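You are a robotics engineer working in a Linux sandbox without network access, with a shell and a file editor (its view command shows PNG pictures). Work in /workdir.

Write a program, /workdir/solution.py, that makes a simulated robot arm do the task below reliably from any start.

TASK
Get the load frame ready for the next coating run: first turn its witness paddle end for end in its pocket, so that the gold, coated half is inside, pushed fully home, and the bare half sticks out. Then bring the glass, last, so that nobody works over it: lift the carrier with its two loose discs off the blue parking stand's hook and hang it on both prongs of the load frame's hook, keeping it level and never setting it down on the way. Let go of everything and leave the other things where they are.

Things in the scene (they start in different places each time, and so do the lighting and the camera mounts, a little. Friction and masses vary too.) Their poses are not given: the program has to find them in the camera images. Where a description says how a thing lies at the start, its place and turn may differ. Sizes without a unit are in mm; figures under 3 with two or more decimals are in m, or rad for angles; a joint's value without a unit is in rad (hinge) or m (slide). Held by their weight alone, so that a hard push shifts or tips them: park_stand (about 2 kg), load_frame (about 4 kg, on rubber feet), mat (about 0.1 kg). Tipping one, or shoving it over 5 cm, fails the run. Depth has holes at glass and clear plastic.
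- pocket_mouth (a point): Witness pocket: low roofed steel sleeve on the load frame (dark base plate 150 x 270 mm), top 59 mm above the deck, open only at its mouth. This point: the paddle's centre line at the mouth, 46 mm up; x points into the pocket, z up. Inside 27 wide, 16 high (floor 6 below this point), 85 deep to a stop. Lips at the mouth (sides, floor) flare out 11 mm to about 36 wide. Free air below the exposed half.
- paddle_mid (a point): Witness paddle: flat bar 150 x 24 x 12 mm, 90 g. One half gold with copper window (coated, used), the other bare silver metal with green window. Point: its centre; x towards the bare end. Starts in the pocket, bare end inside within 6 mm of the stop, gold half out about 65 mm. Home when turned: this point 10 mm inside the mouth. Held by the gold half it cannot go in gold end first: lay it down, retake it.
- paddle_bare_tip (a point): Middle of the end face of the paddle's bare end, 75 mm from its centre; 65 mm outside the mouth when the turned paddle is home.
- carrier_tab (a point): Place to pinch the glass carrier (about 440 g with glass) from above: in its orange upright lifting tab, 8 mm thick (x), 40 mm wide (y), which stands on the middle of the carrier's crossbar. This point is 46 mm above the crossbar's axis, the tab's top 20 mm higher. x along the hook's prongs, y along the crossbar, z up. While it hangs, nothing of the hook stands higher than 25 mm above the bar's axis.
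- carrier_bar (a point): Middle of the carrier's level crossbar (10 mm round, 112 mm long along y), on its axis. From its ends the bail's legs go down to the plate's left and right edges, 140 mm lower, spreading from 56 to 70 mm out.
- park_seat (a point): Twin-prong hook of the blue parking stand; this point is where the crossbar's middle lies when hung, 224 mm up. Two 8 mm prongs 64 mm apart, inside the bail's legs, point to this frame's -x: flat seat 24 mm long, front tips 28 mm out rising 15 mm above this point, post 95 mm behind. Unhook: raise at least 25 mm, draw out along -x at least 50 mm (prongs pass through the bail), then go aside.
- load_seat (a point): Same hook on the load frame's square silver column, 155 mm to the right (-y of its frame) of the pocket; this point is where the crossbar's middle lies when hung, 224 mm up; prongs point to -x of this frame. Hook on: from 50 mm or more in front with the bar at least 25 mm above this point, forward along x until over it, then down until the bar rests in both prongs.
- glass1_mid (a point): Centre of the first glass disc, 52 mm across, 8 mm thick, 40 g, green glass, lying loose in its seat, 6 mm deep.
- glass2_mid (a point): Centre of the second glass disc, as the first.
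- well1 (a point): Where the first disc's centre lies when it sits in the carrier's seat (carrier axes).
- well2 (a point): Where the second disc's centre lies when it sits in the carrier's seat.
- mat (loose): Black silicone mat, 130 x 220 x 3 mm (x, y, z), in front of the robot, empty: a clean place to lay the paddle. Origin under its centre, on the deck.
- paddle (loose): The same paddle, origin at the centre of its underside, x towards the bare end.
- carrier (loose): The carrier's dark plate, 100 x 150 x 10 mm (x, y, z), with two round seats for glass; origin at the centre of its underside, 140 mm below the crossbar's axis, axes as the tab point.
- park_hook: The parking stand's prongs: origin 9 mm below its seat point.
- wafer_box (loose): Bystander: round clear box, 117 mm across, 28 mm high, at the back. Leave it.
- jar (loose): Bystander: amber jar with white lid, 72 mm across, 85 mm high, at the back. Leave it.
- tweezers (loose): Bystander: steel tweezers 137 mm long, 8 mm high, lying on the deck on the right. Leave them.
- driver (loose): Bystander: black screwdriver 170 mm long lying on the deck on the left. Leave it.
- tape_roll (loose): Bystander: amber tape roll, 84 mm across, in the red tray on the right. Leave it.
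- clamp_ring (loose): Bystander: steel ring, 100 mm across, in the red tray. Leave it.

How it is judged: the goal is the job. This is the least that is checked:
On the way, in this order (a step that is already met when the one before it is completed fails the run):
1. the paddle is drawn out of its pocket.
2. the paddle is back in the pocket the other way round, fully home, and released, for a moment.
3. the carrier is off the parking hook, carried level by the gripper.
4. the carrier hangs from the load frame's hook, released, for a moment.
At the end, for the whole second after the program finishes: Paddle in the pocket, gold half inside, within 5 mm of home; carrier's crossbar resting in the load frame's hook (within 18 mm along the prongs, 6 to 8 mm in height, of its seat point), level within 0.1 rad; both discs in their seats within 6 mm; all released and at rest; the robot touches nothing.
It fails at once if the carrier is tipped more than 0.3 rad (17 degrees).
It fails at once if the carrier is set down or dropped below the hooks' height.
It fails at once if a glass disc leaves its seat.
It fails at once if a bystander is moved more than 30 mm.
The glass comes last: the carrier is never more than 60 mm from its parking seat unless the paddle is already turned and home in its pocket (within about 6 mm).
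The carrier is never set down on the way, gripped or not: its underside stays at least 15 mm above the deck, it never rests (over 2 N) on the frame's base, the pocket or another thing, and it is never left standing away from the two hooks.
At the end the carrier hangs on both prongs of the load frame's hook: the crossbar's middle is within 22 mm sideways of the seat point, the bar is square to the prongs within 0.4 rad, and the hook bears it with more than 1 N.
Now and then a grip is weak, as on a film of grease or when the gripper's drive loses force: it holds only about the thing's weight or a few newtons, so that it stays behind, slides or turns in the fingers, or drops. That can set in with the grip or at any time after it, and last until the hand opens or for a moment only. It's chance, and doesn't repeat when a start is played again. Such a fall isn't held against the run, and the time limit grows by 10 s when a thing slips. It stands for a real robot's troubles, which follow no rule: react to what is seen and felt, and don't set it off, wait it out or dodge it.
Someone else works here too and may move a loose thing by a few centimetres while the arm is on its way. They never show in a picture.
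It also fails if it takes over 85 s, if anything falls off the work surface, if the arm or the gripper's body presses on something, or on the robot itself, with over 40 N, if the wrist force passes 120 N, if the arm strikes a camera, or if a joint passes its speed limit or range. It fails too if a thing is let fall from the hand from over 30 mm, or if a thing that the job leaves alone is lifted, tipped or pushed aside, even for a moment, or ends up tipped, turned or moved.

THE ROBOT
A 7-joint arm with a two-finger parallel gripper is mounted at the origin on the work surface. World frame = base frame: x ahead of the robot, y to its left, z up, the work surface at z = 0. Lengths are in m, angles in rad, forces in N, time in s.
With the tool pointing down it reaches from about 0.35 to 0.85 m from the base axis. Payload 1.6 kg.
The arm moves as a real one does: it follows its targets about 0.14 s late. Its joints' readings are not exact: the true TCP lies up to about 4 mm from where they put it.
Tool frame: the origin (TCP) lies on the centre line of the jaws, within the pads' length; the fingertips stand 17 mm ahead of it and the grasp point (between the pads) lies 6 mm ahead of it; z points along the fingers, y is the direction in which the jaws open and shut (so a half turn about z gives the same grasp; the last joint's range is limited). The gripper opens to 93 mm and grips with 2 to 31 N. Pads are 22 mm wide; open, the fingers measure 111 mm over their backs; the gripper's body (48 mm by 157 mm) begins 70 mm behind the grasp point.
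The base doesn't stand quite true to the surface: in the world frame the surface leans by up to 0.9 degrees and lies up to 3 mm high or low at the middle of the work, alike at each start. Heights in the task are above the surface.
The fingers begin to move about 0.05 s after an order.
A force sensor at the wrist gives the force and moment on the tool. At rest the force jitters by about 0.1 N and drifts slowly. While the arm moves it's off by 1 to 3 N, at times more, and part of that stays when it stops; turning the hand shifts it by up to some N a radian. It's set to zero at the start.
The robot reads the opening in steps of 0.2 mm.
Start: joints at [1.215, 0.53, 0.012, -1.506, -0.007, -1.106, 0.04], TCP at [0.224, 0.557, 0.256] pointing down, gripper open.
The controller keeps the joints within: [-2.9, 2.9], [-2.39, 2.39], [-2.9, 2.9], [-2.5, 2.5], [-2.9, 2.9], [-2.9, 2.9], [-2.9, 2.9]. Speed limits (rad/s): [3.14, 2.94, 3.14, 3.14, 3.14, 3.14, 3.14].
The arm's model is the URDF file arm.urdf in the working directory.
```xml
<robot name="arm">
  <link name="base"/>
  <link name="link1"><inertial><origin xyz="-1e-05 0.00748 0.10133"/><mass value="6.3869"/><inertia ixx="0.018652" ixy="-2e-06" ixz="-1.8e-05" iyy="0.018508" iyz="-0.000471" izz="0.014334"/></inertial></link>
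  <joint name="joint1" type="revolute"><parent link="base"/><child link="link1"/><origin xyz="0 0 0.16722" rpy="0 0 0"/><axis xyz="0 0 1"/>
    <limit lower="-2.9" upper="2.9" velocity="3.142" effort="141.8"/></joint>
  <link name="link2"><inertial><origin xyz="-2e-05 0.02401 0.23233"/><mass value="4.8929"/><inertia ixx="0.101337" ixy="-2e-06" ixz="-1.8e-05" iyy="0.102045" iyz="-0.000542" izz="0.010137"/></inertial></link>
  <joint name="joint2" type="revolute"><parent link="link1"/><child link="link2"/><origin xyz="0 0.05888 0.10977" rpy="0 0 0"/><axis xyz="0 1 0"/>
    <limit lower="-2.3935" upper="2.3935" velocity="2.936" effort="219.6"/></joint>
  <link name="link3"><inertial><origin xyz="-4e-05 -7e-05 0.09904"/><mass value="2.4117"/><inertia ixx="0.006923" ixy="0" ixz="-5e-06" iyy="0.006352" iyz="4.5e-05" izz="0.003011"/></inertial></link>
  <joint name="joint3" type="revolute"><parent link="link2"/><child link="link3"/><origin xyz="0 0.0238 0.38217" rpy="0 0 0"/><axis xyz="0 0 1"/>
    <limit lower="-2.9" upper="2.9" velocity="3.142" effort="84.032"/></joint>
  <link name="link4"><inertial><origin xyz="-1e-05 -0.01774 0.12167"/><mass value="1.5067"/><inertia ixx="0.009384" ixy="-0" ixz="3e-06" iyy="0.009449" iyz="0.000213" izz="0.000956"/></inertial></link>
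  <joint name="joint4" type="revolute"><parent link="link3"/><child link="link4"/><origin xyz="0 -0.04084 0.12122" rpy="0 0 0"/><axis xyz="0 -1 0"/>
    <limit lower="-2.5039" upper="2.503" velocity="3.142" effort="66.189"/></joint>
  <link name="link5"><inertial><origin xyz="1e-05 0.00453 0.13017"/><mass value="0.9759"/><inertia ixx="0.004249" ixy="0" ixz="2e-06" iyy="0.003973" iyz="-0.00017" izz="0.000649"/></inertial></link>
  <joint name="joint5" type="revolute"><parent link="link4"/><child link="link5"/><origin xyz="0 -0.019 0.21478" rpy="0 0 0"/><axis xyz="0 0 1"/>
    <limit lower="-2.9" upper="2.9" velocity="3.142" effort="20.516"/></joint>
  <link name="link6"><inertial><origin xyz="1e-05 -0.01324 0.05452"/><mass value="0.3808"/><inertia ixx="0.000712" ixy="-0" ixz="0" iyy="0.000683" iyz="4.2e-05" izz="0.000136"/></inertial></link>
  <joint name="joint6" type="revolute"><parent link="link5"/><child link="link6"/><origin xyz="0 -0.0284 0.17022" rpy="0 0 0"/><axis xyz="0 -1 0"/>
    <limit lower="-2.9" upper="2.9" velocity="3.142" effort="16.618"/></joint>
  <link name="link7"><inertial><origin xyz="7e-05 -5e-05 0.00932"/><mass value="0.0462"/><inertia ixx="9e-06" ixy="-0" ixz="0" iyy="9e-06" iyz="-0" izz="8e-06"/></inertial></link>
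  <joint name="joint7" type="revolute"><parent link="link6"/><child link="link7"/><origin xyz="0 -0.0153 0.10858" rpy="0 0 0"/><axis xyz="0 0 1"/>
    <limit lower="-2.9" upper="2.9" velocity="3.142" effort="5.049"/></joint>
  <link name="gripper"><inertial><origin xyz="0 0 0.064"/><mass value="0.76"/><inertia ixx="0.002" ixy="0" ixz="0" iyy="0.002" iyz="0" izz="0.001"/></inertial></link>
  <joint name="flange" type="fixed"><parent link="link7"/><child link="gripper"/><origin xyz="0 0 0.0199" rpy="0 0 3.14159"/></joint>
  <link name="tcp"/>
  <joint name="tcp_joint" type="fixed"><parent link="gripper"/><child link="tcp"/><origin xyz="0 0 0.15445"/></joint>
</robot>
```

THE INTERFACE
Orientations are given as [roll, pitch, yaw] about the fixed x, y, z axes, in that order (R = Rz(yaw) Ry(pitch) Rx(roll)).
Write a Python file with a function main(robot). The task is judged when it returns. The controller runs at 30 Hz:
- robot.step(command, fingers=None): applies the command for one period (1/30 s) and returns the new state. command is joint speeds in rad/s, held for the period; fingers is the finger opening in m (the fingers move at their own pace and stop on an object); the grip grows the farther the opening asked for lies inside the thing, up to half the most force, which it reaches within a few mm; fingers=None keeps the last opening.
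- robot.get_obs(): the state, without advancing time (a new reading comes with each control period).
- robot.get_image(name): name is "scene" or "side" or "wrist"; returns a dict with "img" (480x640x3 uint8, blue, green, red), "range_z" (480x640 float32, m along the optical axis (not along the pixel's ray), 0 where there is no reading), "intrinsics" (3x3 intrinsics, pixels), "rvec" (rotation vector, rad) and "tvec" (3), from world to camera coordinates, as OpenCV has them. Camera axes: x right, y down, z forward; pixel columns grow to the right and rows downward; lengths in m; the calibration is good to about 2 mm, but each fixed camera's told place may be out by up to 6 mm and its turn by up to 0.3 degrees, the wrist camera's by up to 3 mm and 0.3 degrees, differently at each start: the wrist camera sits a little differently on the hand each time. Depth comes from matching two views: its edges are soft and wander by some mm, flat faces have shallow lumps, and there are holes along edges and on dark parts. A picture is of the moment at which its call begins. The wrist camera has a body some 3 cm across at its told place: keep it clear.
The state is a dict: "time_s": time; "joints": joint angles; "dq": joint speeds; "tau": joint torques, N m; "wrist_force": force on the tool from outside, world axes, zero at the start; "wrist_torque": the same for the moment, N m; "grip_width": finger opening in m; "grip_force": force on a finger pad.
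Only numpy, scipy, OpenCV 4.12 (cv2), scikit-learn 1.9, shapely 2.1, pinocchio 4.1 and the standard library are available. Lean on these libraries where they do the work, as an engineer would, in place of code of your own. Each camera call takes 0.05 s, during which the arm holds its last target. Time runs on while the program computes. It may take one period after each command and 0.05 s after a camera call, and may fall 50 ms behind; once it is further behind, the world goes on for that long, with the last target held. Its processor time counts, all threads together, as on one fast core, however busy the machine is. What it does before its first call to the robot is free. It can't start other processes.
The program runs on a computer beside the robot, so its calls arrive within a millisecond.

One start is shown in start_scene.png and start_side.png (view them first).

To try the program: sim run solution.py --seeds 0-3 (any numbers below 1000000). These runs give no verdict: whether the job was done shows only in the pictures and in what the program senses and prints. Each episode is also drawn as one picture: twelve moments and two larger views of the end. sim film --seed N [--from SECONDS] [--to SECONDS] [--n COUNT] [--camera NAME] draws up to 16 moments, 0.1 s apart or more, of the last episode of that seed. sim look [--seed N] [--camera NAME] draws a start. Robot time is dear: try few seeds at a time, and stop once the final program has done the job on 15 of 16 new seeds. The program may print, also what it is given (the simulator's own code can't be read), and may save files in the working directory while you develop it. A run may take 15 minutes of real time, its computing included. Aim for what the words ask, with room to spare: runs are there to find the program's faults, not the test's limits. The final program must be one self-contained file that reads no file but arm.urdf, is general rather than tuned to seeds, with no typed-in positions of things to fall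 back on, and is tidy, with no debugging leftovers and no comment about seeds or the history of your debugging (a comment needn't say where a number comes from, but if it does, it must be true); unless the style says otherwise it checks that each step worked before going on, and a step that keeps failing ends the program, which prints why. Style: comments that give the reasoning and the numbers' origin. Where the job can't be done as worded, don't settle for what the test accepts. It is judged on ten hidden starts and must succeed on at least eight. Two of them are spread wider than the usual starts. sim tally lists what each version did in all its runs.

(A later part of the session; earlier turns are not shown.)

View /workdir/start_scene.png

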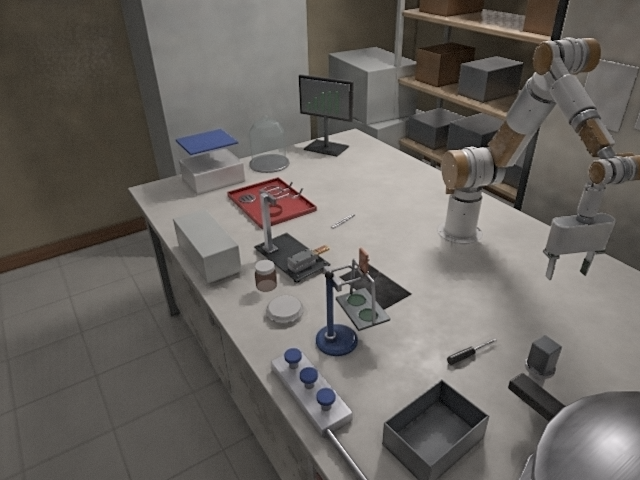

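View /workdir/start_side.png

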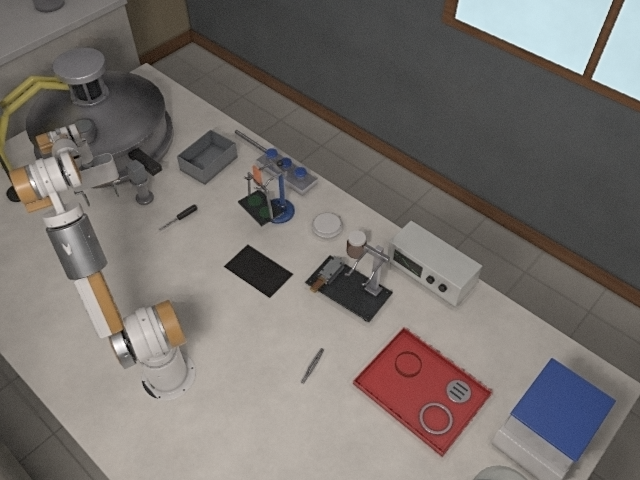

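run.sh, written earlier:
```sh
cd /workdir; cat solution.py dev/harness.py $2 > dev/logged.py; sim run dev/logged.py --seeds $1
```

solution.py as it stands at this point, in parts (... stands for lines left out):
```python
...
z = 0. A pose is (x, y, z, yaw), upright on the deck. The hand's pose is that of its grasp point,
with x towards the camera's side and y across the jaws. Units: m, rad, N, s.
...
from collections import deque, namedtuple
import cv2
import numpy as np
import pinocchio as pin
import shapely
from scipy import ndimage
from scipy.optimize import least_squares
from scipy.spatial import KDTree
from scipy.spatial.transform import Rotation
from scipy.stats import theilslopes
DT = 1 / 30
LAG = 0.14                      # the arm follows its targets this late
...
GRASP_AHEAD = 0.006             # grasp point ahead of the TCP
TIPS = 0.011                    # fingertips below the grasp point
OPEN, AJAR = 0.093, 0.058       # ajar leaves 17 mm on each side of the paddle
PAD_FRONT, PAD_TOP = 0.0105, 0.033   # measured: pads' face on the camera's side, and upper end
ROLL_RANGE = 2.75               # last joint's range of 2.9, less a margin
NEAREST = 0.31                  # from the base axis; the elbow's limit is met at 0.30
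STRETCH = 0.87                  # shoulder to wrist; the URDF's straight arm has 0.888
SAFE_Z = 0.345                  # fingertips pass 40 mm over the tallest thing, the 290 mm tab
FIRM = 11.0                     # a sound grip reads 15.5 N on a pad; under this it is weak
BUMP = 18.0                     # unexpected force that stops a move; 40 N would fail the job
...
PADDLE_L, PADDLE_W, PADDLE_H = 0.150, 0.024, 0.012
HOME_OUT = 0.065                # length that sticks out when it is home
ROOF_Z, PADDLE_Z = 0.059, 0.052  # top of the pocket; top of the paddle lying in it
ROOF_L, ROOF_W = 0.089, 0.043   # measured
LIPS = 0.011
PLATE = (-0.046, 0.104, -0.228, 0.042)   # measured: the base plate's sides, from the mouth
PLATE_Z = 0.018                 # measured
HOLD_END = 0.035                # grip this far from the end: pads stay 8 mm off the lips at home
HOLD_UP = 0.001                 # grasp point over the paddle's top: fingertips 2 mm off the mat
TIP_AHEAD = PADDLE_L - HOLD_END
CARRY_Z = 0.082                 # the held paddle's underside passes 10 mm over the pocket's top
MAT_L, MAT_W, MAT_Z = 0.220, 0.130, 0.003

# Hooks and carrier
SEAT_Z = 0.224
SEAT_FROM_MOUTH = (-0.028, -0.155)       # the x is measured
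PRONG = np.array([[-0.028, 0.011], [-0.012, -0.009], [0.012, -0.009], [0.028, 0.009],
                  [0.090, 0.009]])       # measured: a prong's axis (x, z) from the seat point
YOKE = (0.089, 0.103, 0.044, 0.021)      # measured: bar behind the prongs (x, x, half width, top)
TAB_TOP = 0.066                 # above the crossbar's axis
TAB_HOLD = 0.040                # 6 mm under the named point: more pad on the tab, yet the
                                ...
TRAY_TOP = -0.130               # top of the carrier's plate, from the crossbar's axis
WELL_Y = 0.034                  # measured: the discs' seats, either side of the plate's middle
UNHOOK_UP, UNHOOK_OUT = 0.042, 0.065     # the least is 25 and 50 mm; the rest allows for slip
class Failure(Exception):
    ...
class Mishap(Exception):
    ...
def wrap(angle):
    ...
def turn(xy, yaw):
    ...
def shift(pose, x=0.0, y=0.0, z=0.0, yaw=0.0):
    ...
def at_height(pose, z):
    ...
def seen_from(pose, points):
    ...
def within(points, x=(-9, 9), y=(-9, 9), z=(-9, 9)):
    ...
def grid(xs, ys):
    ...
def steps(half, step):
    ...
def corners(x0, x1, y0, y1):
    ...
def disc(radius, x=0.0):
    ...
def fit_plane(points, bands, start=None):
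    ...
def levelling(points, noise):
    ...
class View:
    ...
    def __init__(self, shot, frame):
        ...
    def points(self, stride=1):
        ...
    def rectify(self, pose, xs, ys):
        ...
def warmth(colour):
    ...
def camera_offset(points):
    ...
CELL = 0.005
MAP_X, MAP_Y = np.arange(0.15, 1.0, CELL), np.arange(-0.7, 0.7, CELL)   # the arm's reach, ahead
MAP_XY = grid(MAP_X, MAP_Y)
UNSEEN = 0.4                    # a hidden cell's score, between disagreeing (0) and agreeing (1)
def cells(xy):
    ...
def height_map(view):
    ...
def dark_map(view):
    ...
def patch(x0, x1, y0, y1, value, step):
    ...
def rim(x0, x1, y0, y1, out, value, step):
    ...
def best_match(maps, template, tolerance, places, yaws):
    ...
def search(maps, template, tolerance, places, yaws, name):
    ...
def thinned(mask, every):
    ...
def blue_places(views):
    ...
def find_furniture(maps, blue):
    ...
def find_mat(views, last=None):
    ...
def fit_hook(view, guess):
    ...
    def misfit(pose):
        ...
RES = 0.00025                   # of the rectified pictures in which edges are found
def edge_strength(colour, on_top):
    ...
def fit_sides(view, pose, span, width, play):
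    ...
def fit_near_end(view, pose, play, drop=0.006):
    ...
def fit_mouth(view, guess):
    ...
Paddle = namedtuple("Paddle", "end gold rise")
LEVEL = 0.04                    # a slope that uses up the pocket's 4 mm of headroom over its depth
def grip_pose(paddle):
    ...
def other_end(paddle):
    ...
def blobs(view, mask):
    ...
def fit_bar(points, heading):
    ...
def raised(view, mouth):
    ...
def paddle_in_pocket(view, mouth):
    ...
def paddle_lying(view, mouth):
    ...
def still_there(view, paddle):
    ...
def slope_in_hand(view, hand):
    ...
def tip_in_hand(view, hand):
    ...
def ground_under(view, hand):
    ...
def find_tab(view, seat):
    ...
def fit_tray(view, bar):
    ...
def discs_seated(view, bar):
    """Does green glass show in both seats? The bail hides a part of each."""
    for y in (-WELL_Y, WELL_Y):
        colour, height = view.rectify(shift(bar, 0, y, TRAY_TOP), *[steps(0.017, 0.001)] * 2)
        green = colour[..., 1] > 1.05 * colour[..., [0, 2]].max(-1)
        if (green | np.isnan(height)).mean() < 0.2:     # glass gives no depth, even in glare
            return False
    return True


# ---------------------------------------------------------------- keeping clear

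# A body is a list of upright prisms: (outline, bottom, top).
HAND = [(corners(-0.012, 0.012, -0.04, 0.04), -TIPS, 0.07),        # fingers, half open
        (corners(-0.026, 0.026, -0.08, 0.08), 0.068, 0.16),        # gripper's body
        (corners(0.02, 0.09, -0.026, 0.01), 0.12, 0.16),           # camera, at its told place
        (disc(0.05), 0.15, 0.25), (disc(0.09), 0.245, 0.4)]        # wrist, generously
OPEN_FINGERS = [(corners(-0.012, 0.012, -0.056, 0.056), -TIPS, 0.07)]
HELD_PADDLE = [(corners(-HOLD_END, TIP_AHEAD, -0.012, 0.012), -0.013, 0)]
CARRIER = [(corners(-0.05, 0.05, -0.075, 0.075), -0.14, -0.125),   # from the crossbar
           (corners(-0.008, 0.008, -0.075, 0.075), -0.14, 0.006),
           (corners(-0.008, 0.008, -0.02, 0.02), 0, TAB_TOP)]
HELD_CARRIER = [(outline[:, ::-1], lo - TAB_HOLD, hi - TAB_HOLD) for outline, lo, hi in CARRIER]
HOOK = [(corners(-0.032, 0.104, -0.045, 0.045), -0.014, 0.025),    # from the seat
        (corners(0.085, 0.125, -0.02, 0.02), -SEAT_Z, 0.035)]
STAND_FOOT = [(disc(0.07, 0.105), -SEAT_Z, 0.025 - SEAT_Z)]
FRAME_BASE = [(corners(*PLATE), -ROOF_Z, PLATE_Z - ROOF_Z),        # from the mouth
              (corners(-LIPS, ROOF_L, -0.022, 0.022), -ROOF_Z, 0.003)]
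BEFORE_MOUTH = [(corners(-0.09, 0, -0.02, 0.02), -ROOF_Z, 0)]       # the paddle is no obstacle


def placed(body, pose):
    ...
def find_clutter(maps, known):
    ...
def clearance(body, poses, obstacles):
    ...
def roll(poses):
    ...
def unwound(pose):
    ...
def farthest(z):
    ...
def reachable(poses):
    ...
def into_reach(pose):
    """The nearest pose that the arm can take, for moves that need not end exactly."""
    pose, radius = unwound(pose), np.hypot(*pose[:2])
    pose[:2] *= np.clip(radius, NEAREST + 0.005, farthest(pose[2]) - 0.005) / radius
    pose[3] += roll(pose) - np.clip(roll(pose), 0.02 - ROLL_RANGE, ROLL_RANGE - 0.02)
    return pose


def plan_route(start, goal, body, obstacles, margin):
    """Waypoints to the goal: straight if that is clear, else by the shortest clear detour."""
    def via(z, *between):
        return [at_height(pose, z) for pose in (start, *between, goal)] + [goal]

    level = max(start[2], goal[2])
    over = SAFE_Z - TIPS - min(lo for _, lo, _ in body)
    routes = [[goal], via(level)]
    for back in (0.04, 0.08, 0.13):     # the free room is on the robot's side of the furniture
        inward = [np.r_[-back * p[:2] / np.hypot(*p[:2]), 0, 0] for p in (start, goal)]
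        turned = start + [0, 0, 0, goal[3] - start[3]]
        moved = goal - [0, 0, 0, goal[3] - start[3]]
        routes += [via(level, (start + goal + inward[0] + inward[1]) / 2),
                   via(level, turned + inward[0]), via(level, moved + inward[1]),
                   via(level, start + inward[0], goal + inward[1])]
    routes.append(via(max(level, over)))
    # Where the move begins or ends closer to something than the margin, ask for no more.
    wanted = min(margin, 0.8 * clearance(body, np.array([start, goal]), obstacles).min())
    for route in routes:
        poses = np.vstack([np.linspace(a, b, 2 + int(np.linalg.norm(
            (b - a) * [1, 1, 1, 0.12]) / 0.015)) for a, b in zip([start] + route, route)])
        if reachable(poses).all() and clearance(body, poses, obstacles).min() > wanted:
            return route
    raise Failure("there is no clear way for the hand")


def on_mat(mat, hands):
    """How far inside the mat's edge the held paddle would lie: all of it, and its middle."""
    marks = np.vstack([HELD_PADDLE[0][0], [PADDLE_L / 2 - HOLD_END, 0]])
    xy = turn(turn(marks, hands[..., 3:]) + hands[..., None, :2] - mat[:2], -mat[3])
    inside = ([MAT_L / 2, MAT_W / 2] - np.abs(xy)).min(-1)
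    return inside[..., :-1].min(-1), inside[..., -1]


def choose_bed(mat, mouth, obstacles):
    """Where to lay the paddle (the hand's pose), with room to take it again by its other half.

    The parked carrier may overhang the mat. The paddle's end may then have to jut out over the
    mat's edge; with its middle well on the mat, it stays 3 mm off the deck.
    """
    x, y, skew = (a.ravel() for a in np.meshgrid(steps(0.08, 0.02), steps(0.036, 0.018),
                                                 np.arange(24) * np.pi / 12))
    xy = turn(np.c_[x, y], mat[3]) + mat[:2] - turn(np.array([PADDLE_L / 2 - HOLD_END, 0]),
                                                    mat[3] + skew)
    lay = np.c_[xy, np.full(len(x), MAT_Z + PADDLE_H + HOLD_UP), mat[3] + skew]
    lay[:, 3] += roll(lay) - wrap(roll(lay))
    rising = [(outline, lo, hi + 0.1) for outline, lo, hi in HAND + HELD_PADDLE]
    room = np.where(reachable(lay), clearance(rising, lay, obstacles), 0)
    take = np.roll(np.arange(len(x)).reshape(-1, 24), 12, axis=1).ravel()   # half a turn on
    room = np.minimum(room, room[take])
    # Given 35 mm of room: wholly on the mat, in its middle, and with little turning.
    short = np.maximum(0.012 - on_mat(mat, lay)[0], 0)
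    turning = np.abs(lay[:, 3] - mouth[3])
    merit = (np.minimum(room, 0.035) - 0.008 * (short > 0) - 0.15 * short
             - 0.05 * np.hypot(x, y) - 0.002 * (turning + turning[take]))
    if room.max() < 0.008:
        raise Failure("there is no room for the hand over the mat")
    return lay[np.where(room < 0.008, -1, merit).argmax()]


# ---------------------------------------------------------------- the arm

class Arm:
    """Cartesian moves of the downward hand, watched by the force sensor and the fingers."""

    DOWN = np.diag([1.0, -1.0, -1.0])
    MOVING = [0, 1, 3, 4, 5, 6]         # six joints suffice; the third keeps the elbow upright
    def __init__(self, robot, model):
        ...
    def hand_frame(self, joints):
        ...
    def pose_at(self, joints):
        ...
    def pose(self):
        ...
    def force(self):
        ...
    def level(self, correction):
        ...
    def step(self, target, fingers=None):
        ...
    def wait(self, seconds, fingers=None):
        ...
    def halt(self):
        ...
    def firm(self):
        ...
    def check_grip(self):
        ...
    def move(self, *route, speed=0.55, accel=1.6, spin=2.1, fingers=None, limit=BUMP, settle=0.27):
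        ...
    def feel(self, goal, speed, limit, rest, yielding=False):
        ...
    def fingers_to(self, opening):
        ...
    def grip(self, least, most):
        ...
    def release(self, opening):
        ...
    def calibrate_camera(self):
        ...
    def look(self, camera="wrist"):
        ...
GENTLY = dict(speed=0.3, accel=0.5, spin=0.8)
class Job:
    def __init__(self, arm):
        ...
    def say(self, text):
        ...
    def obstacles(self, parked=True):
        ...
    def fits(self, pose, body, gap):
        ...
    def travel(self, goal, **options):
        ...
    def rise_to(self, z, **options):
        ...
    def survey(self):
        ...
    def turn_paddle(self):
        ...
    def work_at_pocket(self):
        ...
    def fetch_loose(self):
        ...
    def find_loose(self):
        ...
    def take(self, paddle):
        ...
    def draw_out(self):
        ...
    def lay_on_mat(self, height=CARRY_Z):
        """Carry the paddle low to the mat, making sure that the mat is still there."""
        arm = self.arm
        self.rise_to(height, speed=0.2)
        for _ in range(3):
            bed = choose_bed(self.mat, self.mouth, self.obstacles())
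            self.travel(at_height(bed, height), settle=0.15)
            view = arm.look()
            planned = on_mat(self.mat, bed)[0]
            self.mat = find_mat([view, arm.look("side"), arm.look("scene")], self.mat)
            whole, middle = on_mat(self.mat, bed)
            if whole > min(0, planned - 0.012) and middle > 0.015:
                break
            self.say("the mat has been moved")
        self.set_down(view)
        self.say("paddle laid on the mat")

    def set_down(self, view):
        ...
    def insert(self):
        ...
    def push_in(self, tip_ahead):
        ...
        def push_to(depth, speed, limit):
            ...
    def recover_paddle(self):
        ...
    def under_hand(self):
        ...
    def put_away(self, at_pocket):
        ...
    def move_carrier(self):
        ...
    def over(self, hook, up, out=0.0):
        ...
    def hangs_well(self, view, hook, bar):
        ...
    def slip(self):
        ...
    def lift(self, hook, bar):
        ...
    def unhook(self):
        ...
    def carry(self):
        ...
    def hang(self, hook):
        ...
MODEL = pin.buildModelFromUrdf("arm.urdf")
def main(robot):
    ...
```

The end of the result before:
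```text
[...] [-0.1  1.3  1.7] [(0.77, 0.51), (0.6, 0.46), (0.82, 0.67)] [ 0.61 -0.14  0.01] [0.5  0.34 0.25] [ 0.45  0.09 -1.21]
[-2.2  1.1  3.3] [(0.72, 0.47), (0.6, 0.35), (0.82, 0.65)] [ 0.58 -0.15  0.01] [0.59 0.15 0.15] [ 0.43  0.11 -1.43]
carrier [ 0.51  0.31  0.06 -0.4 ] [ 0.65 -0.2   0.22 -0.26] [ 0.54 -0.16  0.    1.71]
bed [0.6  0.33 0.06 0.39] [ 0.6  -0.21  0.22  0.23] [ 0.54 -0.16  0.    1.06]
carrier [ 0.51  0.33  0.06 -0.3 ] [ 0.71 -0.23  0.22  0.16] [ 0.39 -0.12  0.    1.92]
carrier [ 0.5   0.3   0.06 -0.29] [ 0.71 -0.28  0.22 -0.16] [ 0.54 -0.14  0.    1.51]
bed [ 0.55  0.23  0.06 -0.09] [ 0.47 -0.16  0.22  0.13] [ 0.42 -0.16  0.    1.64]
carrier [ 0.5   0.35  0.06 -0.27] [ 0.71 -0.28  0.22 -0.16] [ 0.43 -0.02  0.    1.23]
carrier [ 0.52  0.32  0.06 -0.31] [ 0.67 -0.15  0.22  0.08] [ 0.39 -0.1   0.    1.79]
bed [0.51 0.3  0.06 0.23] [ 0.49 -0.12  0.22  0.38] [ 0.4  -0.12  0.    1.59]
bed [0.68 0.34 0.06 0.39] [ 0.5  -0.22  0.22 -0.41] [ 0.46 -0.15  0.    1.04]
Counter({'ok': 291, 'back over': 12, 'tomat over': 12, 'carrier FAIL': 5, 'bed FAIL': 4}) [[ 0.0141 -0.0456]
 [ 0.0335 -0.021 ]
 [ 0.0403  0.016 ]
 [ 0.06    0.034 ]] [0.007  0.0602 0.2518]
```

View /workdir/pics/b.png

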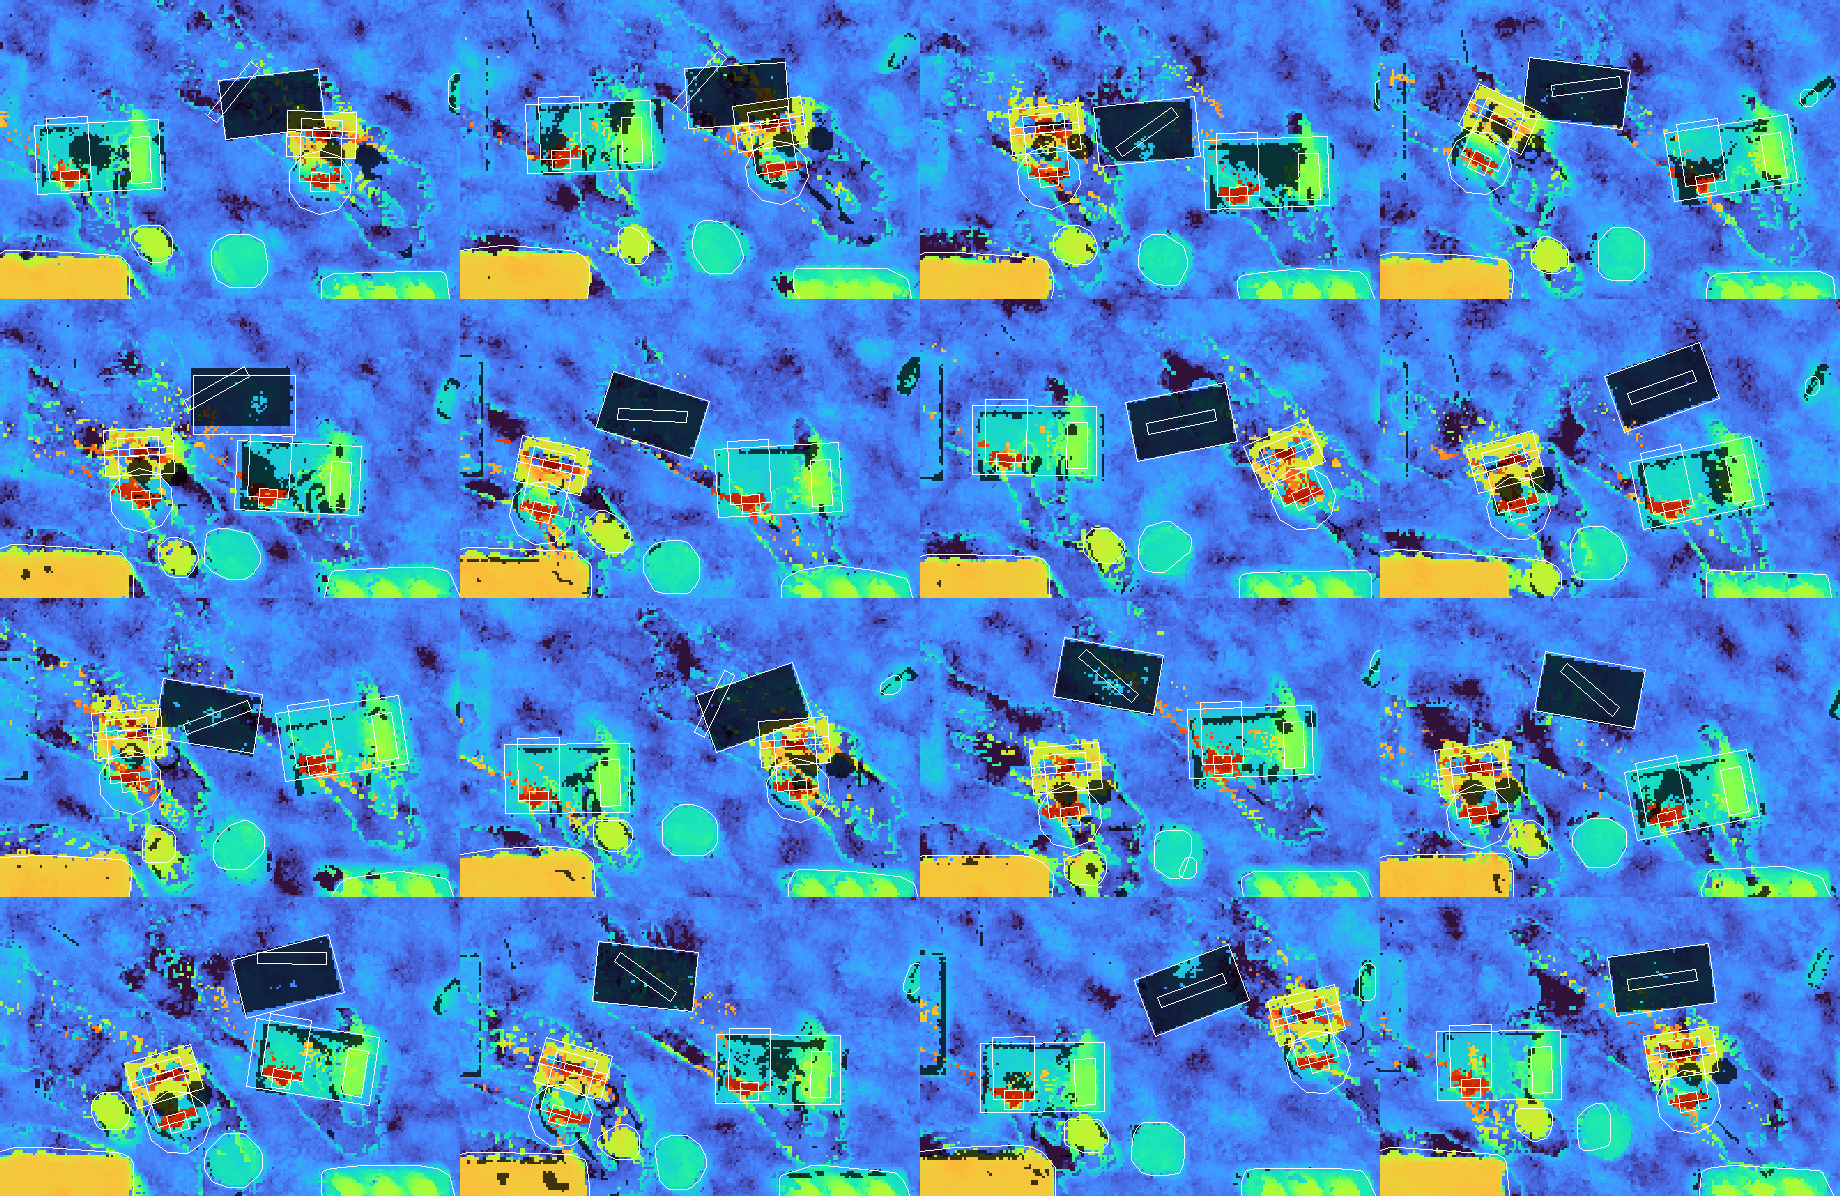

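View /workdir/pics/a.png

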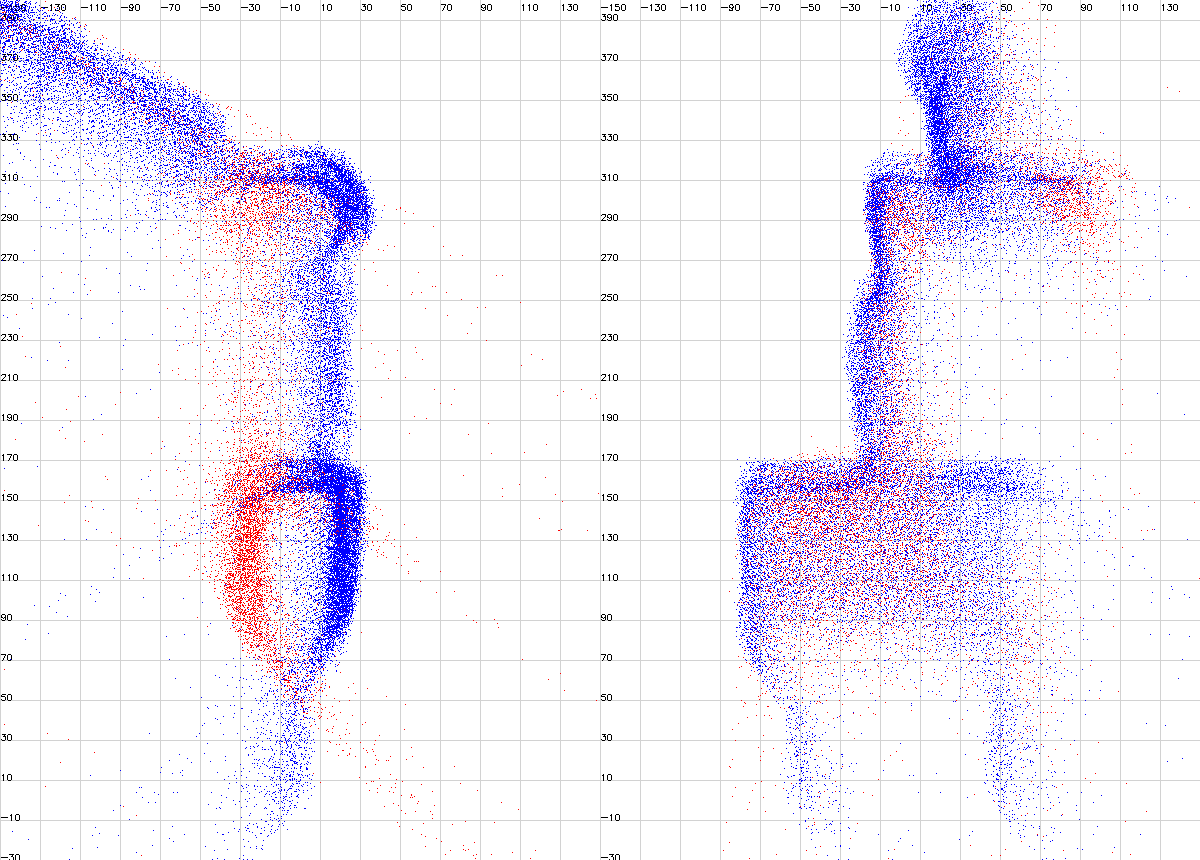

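```bash
cd /workdir; python3 - <<'E'
exec(open('dev/ed.py').read())
rep("-0.08, 0.08), 0.068, 0.16),        # gripper's body","-0.08, 0.08), 0.068, 0.165),       # gripper's body")
rep("(disc(0.05), 0.15, 0.25), (disc(0.09), 0.245, 0.4)]        # wrist, generously","(disc(0.04), 0.16, 0.26), (disc(0.1), 0.255, 0.4)]         # wrist, from the fixed cameras")
rep('''HOOK = [(corners(-0.032, 0.104, -0.045, 0.045), -0.014, 0.025),    # from the seat
''','''HOOK = [(corners(-0.032, 0.09, -0.037, 0.037), -0.014, 0.016),     # from the seat
        (corners(0.088, 0.104, -0.045, 0.045), 0, 0.025),
''')
between("def plan_route","def on_mat",'''def plan_route(start, goal, body, obstacles, margin):
    """Waypoints to the goal: straight if that is clear, else by the shortest clear detour."""
    def length(change):
        return np.linalg.norm(change * [1, 1, 1, 0.12], axis=-1)    # a turn swings about 120 mm

    def via(z, *between):
        return [at_height(pose, z) for pose in (start, *between, goal)] + [goal]

    # Where the move begins or ends closer to something than the margin, ask for no more.
    wanted = min(margin, 0.8 * clearance(body, np.array([start, goal]), obstacles).min())
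    level = max(start[2], goal[2])

    def routes():
        yield [goal]
        yield via(level)
        # The free room is on the robot's side of the furniture.
        ends = np.arctan2([start[1], goal[1]], [start[0], goal[0]])
        bearings = np.linspace(ends.min() - 0.15, ends.max() + 0.15, 8)
        stops = np.array([[radius * np.cos(bearing), radius * np.sin(bearing), level, yaw]
                          for radius in NEAREST + np.arange(0.015, 0.25, 0.04)
                          for bearing in bearings for yaw in np.linspace(start[3], goal[3], 3)])
        stops = stops[reachable(stops) & (clearance(body, stops, obstacles) > wanted)]
        for i in np.argsort(length(stops - start) + length(goal - stops))[:60]:
            yield via(level, stops[i])
        yield via(max(level, SAFE_Z - TIPS - min(lo for _, lo, _ in body)))     # over the top

    for route in routes():
        poses = np.vstack([np.linspace(a, b, 2 + int(length(b - a) / 0.015))
                           for a, b in zip([start] + route, route)])
        if reachable(poses).all() and clearance(body, poses, obstacles).min() > wanted:
            return route
    raise Failure("there is no clear way for the hand")


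''')
between("def choose_bed","# ---------------------------------------------------------------- the arm",'''def choose_bed(mat, mouth, obstacles):
    """Where to lay the paddle (the hand's pose), with room to take it again by its other half.

    The parked carrier may overhang the mat. The paddle's end may then have to jut out over the
    mat's edge; with its middle well on the mat, it stays 3 mm off the deck. Only if the carrier
    covers the whole mat does it go on the deck beside it.
    """
    rising = [(outline, lo, hi + 0.1) for outline, lo, hi in HAND + HELD_PADDLE]
    for xs, ys in ((steps(0.08, 0.02), steps(0.036, 0.018)), (steps(0.16, 0.04), steps(0.12, 0.04))):
        x, y, yaw = (a.ravel() for a in np.meshgrid(xs, ys, mat[3] + np.arange(24) * np.pi / 12))
        xy = turn(np.c_[x, y], mat[3]) + mat[:2] - turn(np.array([MIDDLE_AHEAD, 0]), yaw)
        lay = np.c_[xy, np.full(len(x), MAT_Z + PADDLE_H + HOLD_UP), yaw]
        lay[:, 3] += roll(lay) - wrap(roll(lay))
        take = np.roll(np.arange(len(x)).reshape(-1, 24), 12, axis=1).ravel()   # half a turn on
        room = np.where(reachable(lay), clearance(rising, lay, obstacles), 0)
        room = np.minimum(room, room[take])
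        if room.max() > 0.01:
            # Given 28 mm of room: wholly on the mat, in its middle, and with little turning.
            short = np.maximum(0.012 - on_mat(mat, lay)[0], 0)
            turning = np.abs(lay[:, 3] - mouth[3])
            merit = (np.minimum(room, 0.028) - 0.006 * (short > 0) - 0.15 * short
                     - 0.04 * np.hypot(x, y) - 0.002 * (turning + turning[take]))
            return lay[np.where(room > 0.01, merit, -1).argmax()]
    raise Failure("there is no room to lay the paddle down")


''')
s=s.replace("PADDLE_L / 2 - HOLD_END","MIDDLE_AHEAD")
rep("TIP_AHEAD = PADDLE_L - HOLD_END\n","TIP_AHEAD, MIDDLE_AHEAD = PADDLE_L - HOLD_END, PADDLE_L / 2 - HOLD_END   # of the grasp point\n")
rep('''            planned = on_mat(self.mat, bed)[0]
''','''            planned = np.array(on_mat(self.mat, bed))
''')
rep('''            whole, middle = on_mat(self.mat, bed)
            if whole > min(0, planned - 0.012) and middle > 0.015:
''','''            if (on_mat(self.mat, bed) > np.minimum(planned - 0.012, [0, 0.02])).all():
''')
rep('''        self.say("paddle laid on the mat")''','''        self.say(f"paddle laid on the {'mat' if on_mat(self.mat, bed)[1] > 0 else 'deck'}")''')
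save()
E
python3 dev/plan.py; sh dev/run.sh 100-103
```

```text
carrier [ 0.51  0.31  0.06 -0.4 ] [ 0.65 -0.2   0.22 -0.26] [ 0.54 -0.16  0.    1.71]
carrier [ 0.52  0.37  0.06 -0.34] [ 0.49 -0.35  0.22  0.5 ] [ 0.44 -0.14  0.    1.69]
Counter({'ok': 298, 'back over': 6, 'tomat over': 3, 'carrier FAIL': 2}) [[ 0.0141 -0.067 ]
 [ 0.0291 -0.021 ]
 [ 0.0352  0.0171]
 [ 0.0585  0.0171]] [0.0074 0.1067 0.4284]
seed 100: ran (50.83 s, 0.19 s of it while the program computed)
  peaks (forces smoothed over 0.04 s; joint_speed as a share of its limit): {'wrist_N': 9.4, 'joint_speed': 0.66}
  printed:
     11.9 s  paddle drawn out
     17.8 s  paddle laid on the mat
     33.6 s  paddle turned and home, 63.1 mm showing
     44.2 s  carrier brought to the load hook
     49.4 s  carrier hangs [ 2.9  1.7 -0.7] mm from the load seat, tilted 0.007 rad
     49.4 s  done
    data/r_218518352.pkl eye [ 0.8177  1.163  -0.1334]
seed 101: ran (55.23 s, 0.39 s of it while the program computed)
  peaks (forces smoothed over 0.04 s; joint_speed as a share of its limit): {'wrist_N': 10.66, 'joint_speed': 0.68}
  printed:
      9.2 s  the grip has gone weak; trying again
     15.2 s  paddle drawn out
     20.2 s  paddle laid on the mat
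     36.7 s  paddle turned and home, 62.8 mm showing
     48.5 s  carrier brought to the load hook
     53.8 s  carrier hangs [ 1.9 -1.5 -0. ] mm from the load seat, tilted 0.006 rad
     53.8 s  done
    data/r_218521061.pkl eye [ 0.5463  1.6868 -0.3432]
seed 102: ran (51.14 s, 0.31 s of it while the program computed)
  peaks (forces smoothed over 0.04 s; joint_speed as a share of its limit): {'wrist_N': 7.97, 'joint_speed': 0.67}
  printed:
     11.7 s  paddle drawn out
     17.6 s  paddle laid on the mat
     33.6 s  paddle turned and home, 63.5 mm showing
     44.5 s  carrier brought to the load hook
     49.8 s  carrier hangs [2.8 1.3 0.2] mm from the load seat, tilted 0.006 rad
     49.8 s  done
    data/r_218513043.pkl eye [-2.0014  0.8938  3.0723]
seed 103: ran (63.78 s, 0.49 s of it while the program computed)
  peaks (forces smoothed over 0.04 s; joint_speed as a share of its limit): {'wrist_N': 11.05, 'joint_speed': 0.67}
  printed:
     10.5 s  paddle drawn out
     16.8 s  paddle laid on the mat
     24.8 s  the paddle has turned in the fingers; trying again
     31.6 s  paddle laid on the mat
     46.0 s  paddle turned and home, 62.8 mm showing
     57.1 s  carrier brought to the load hook
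     62.4 s  carrier hangs [ 1.4 -1.5 -0.4] mm from the load seat, tilted 0.006 rad
     62.4 s  done
    data/r_218535339.pkl eye [-0.172   2.7271 -0.1728]
seed 100 drawn, picture: /workdir/pics/film_32_100.png
seed 101 drawn, picture: /workdir/pics/film_32_101.png
seed 102 drawn, picture: /workdir/pics/film_32_102.png
seed 103 drawn, picture: /workdir/pics/film_32_103.png
4 run
```

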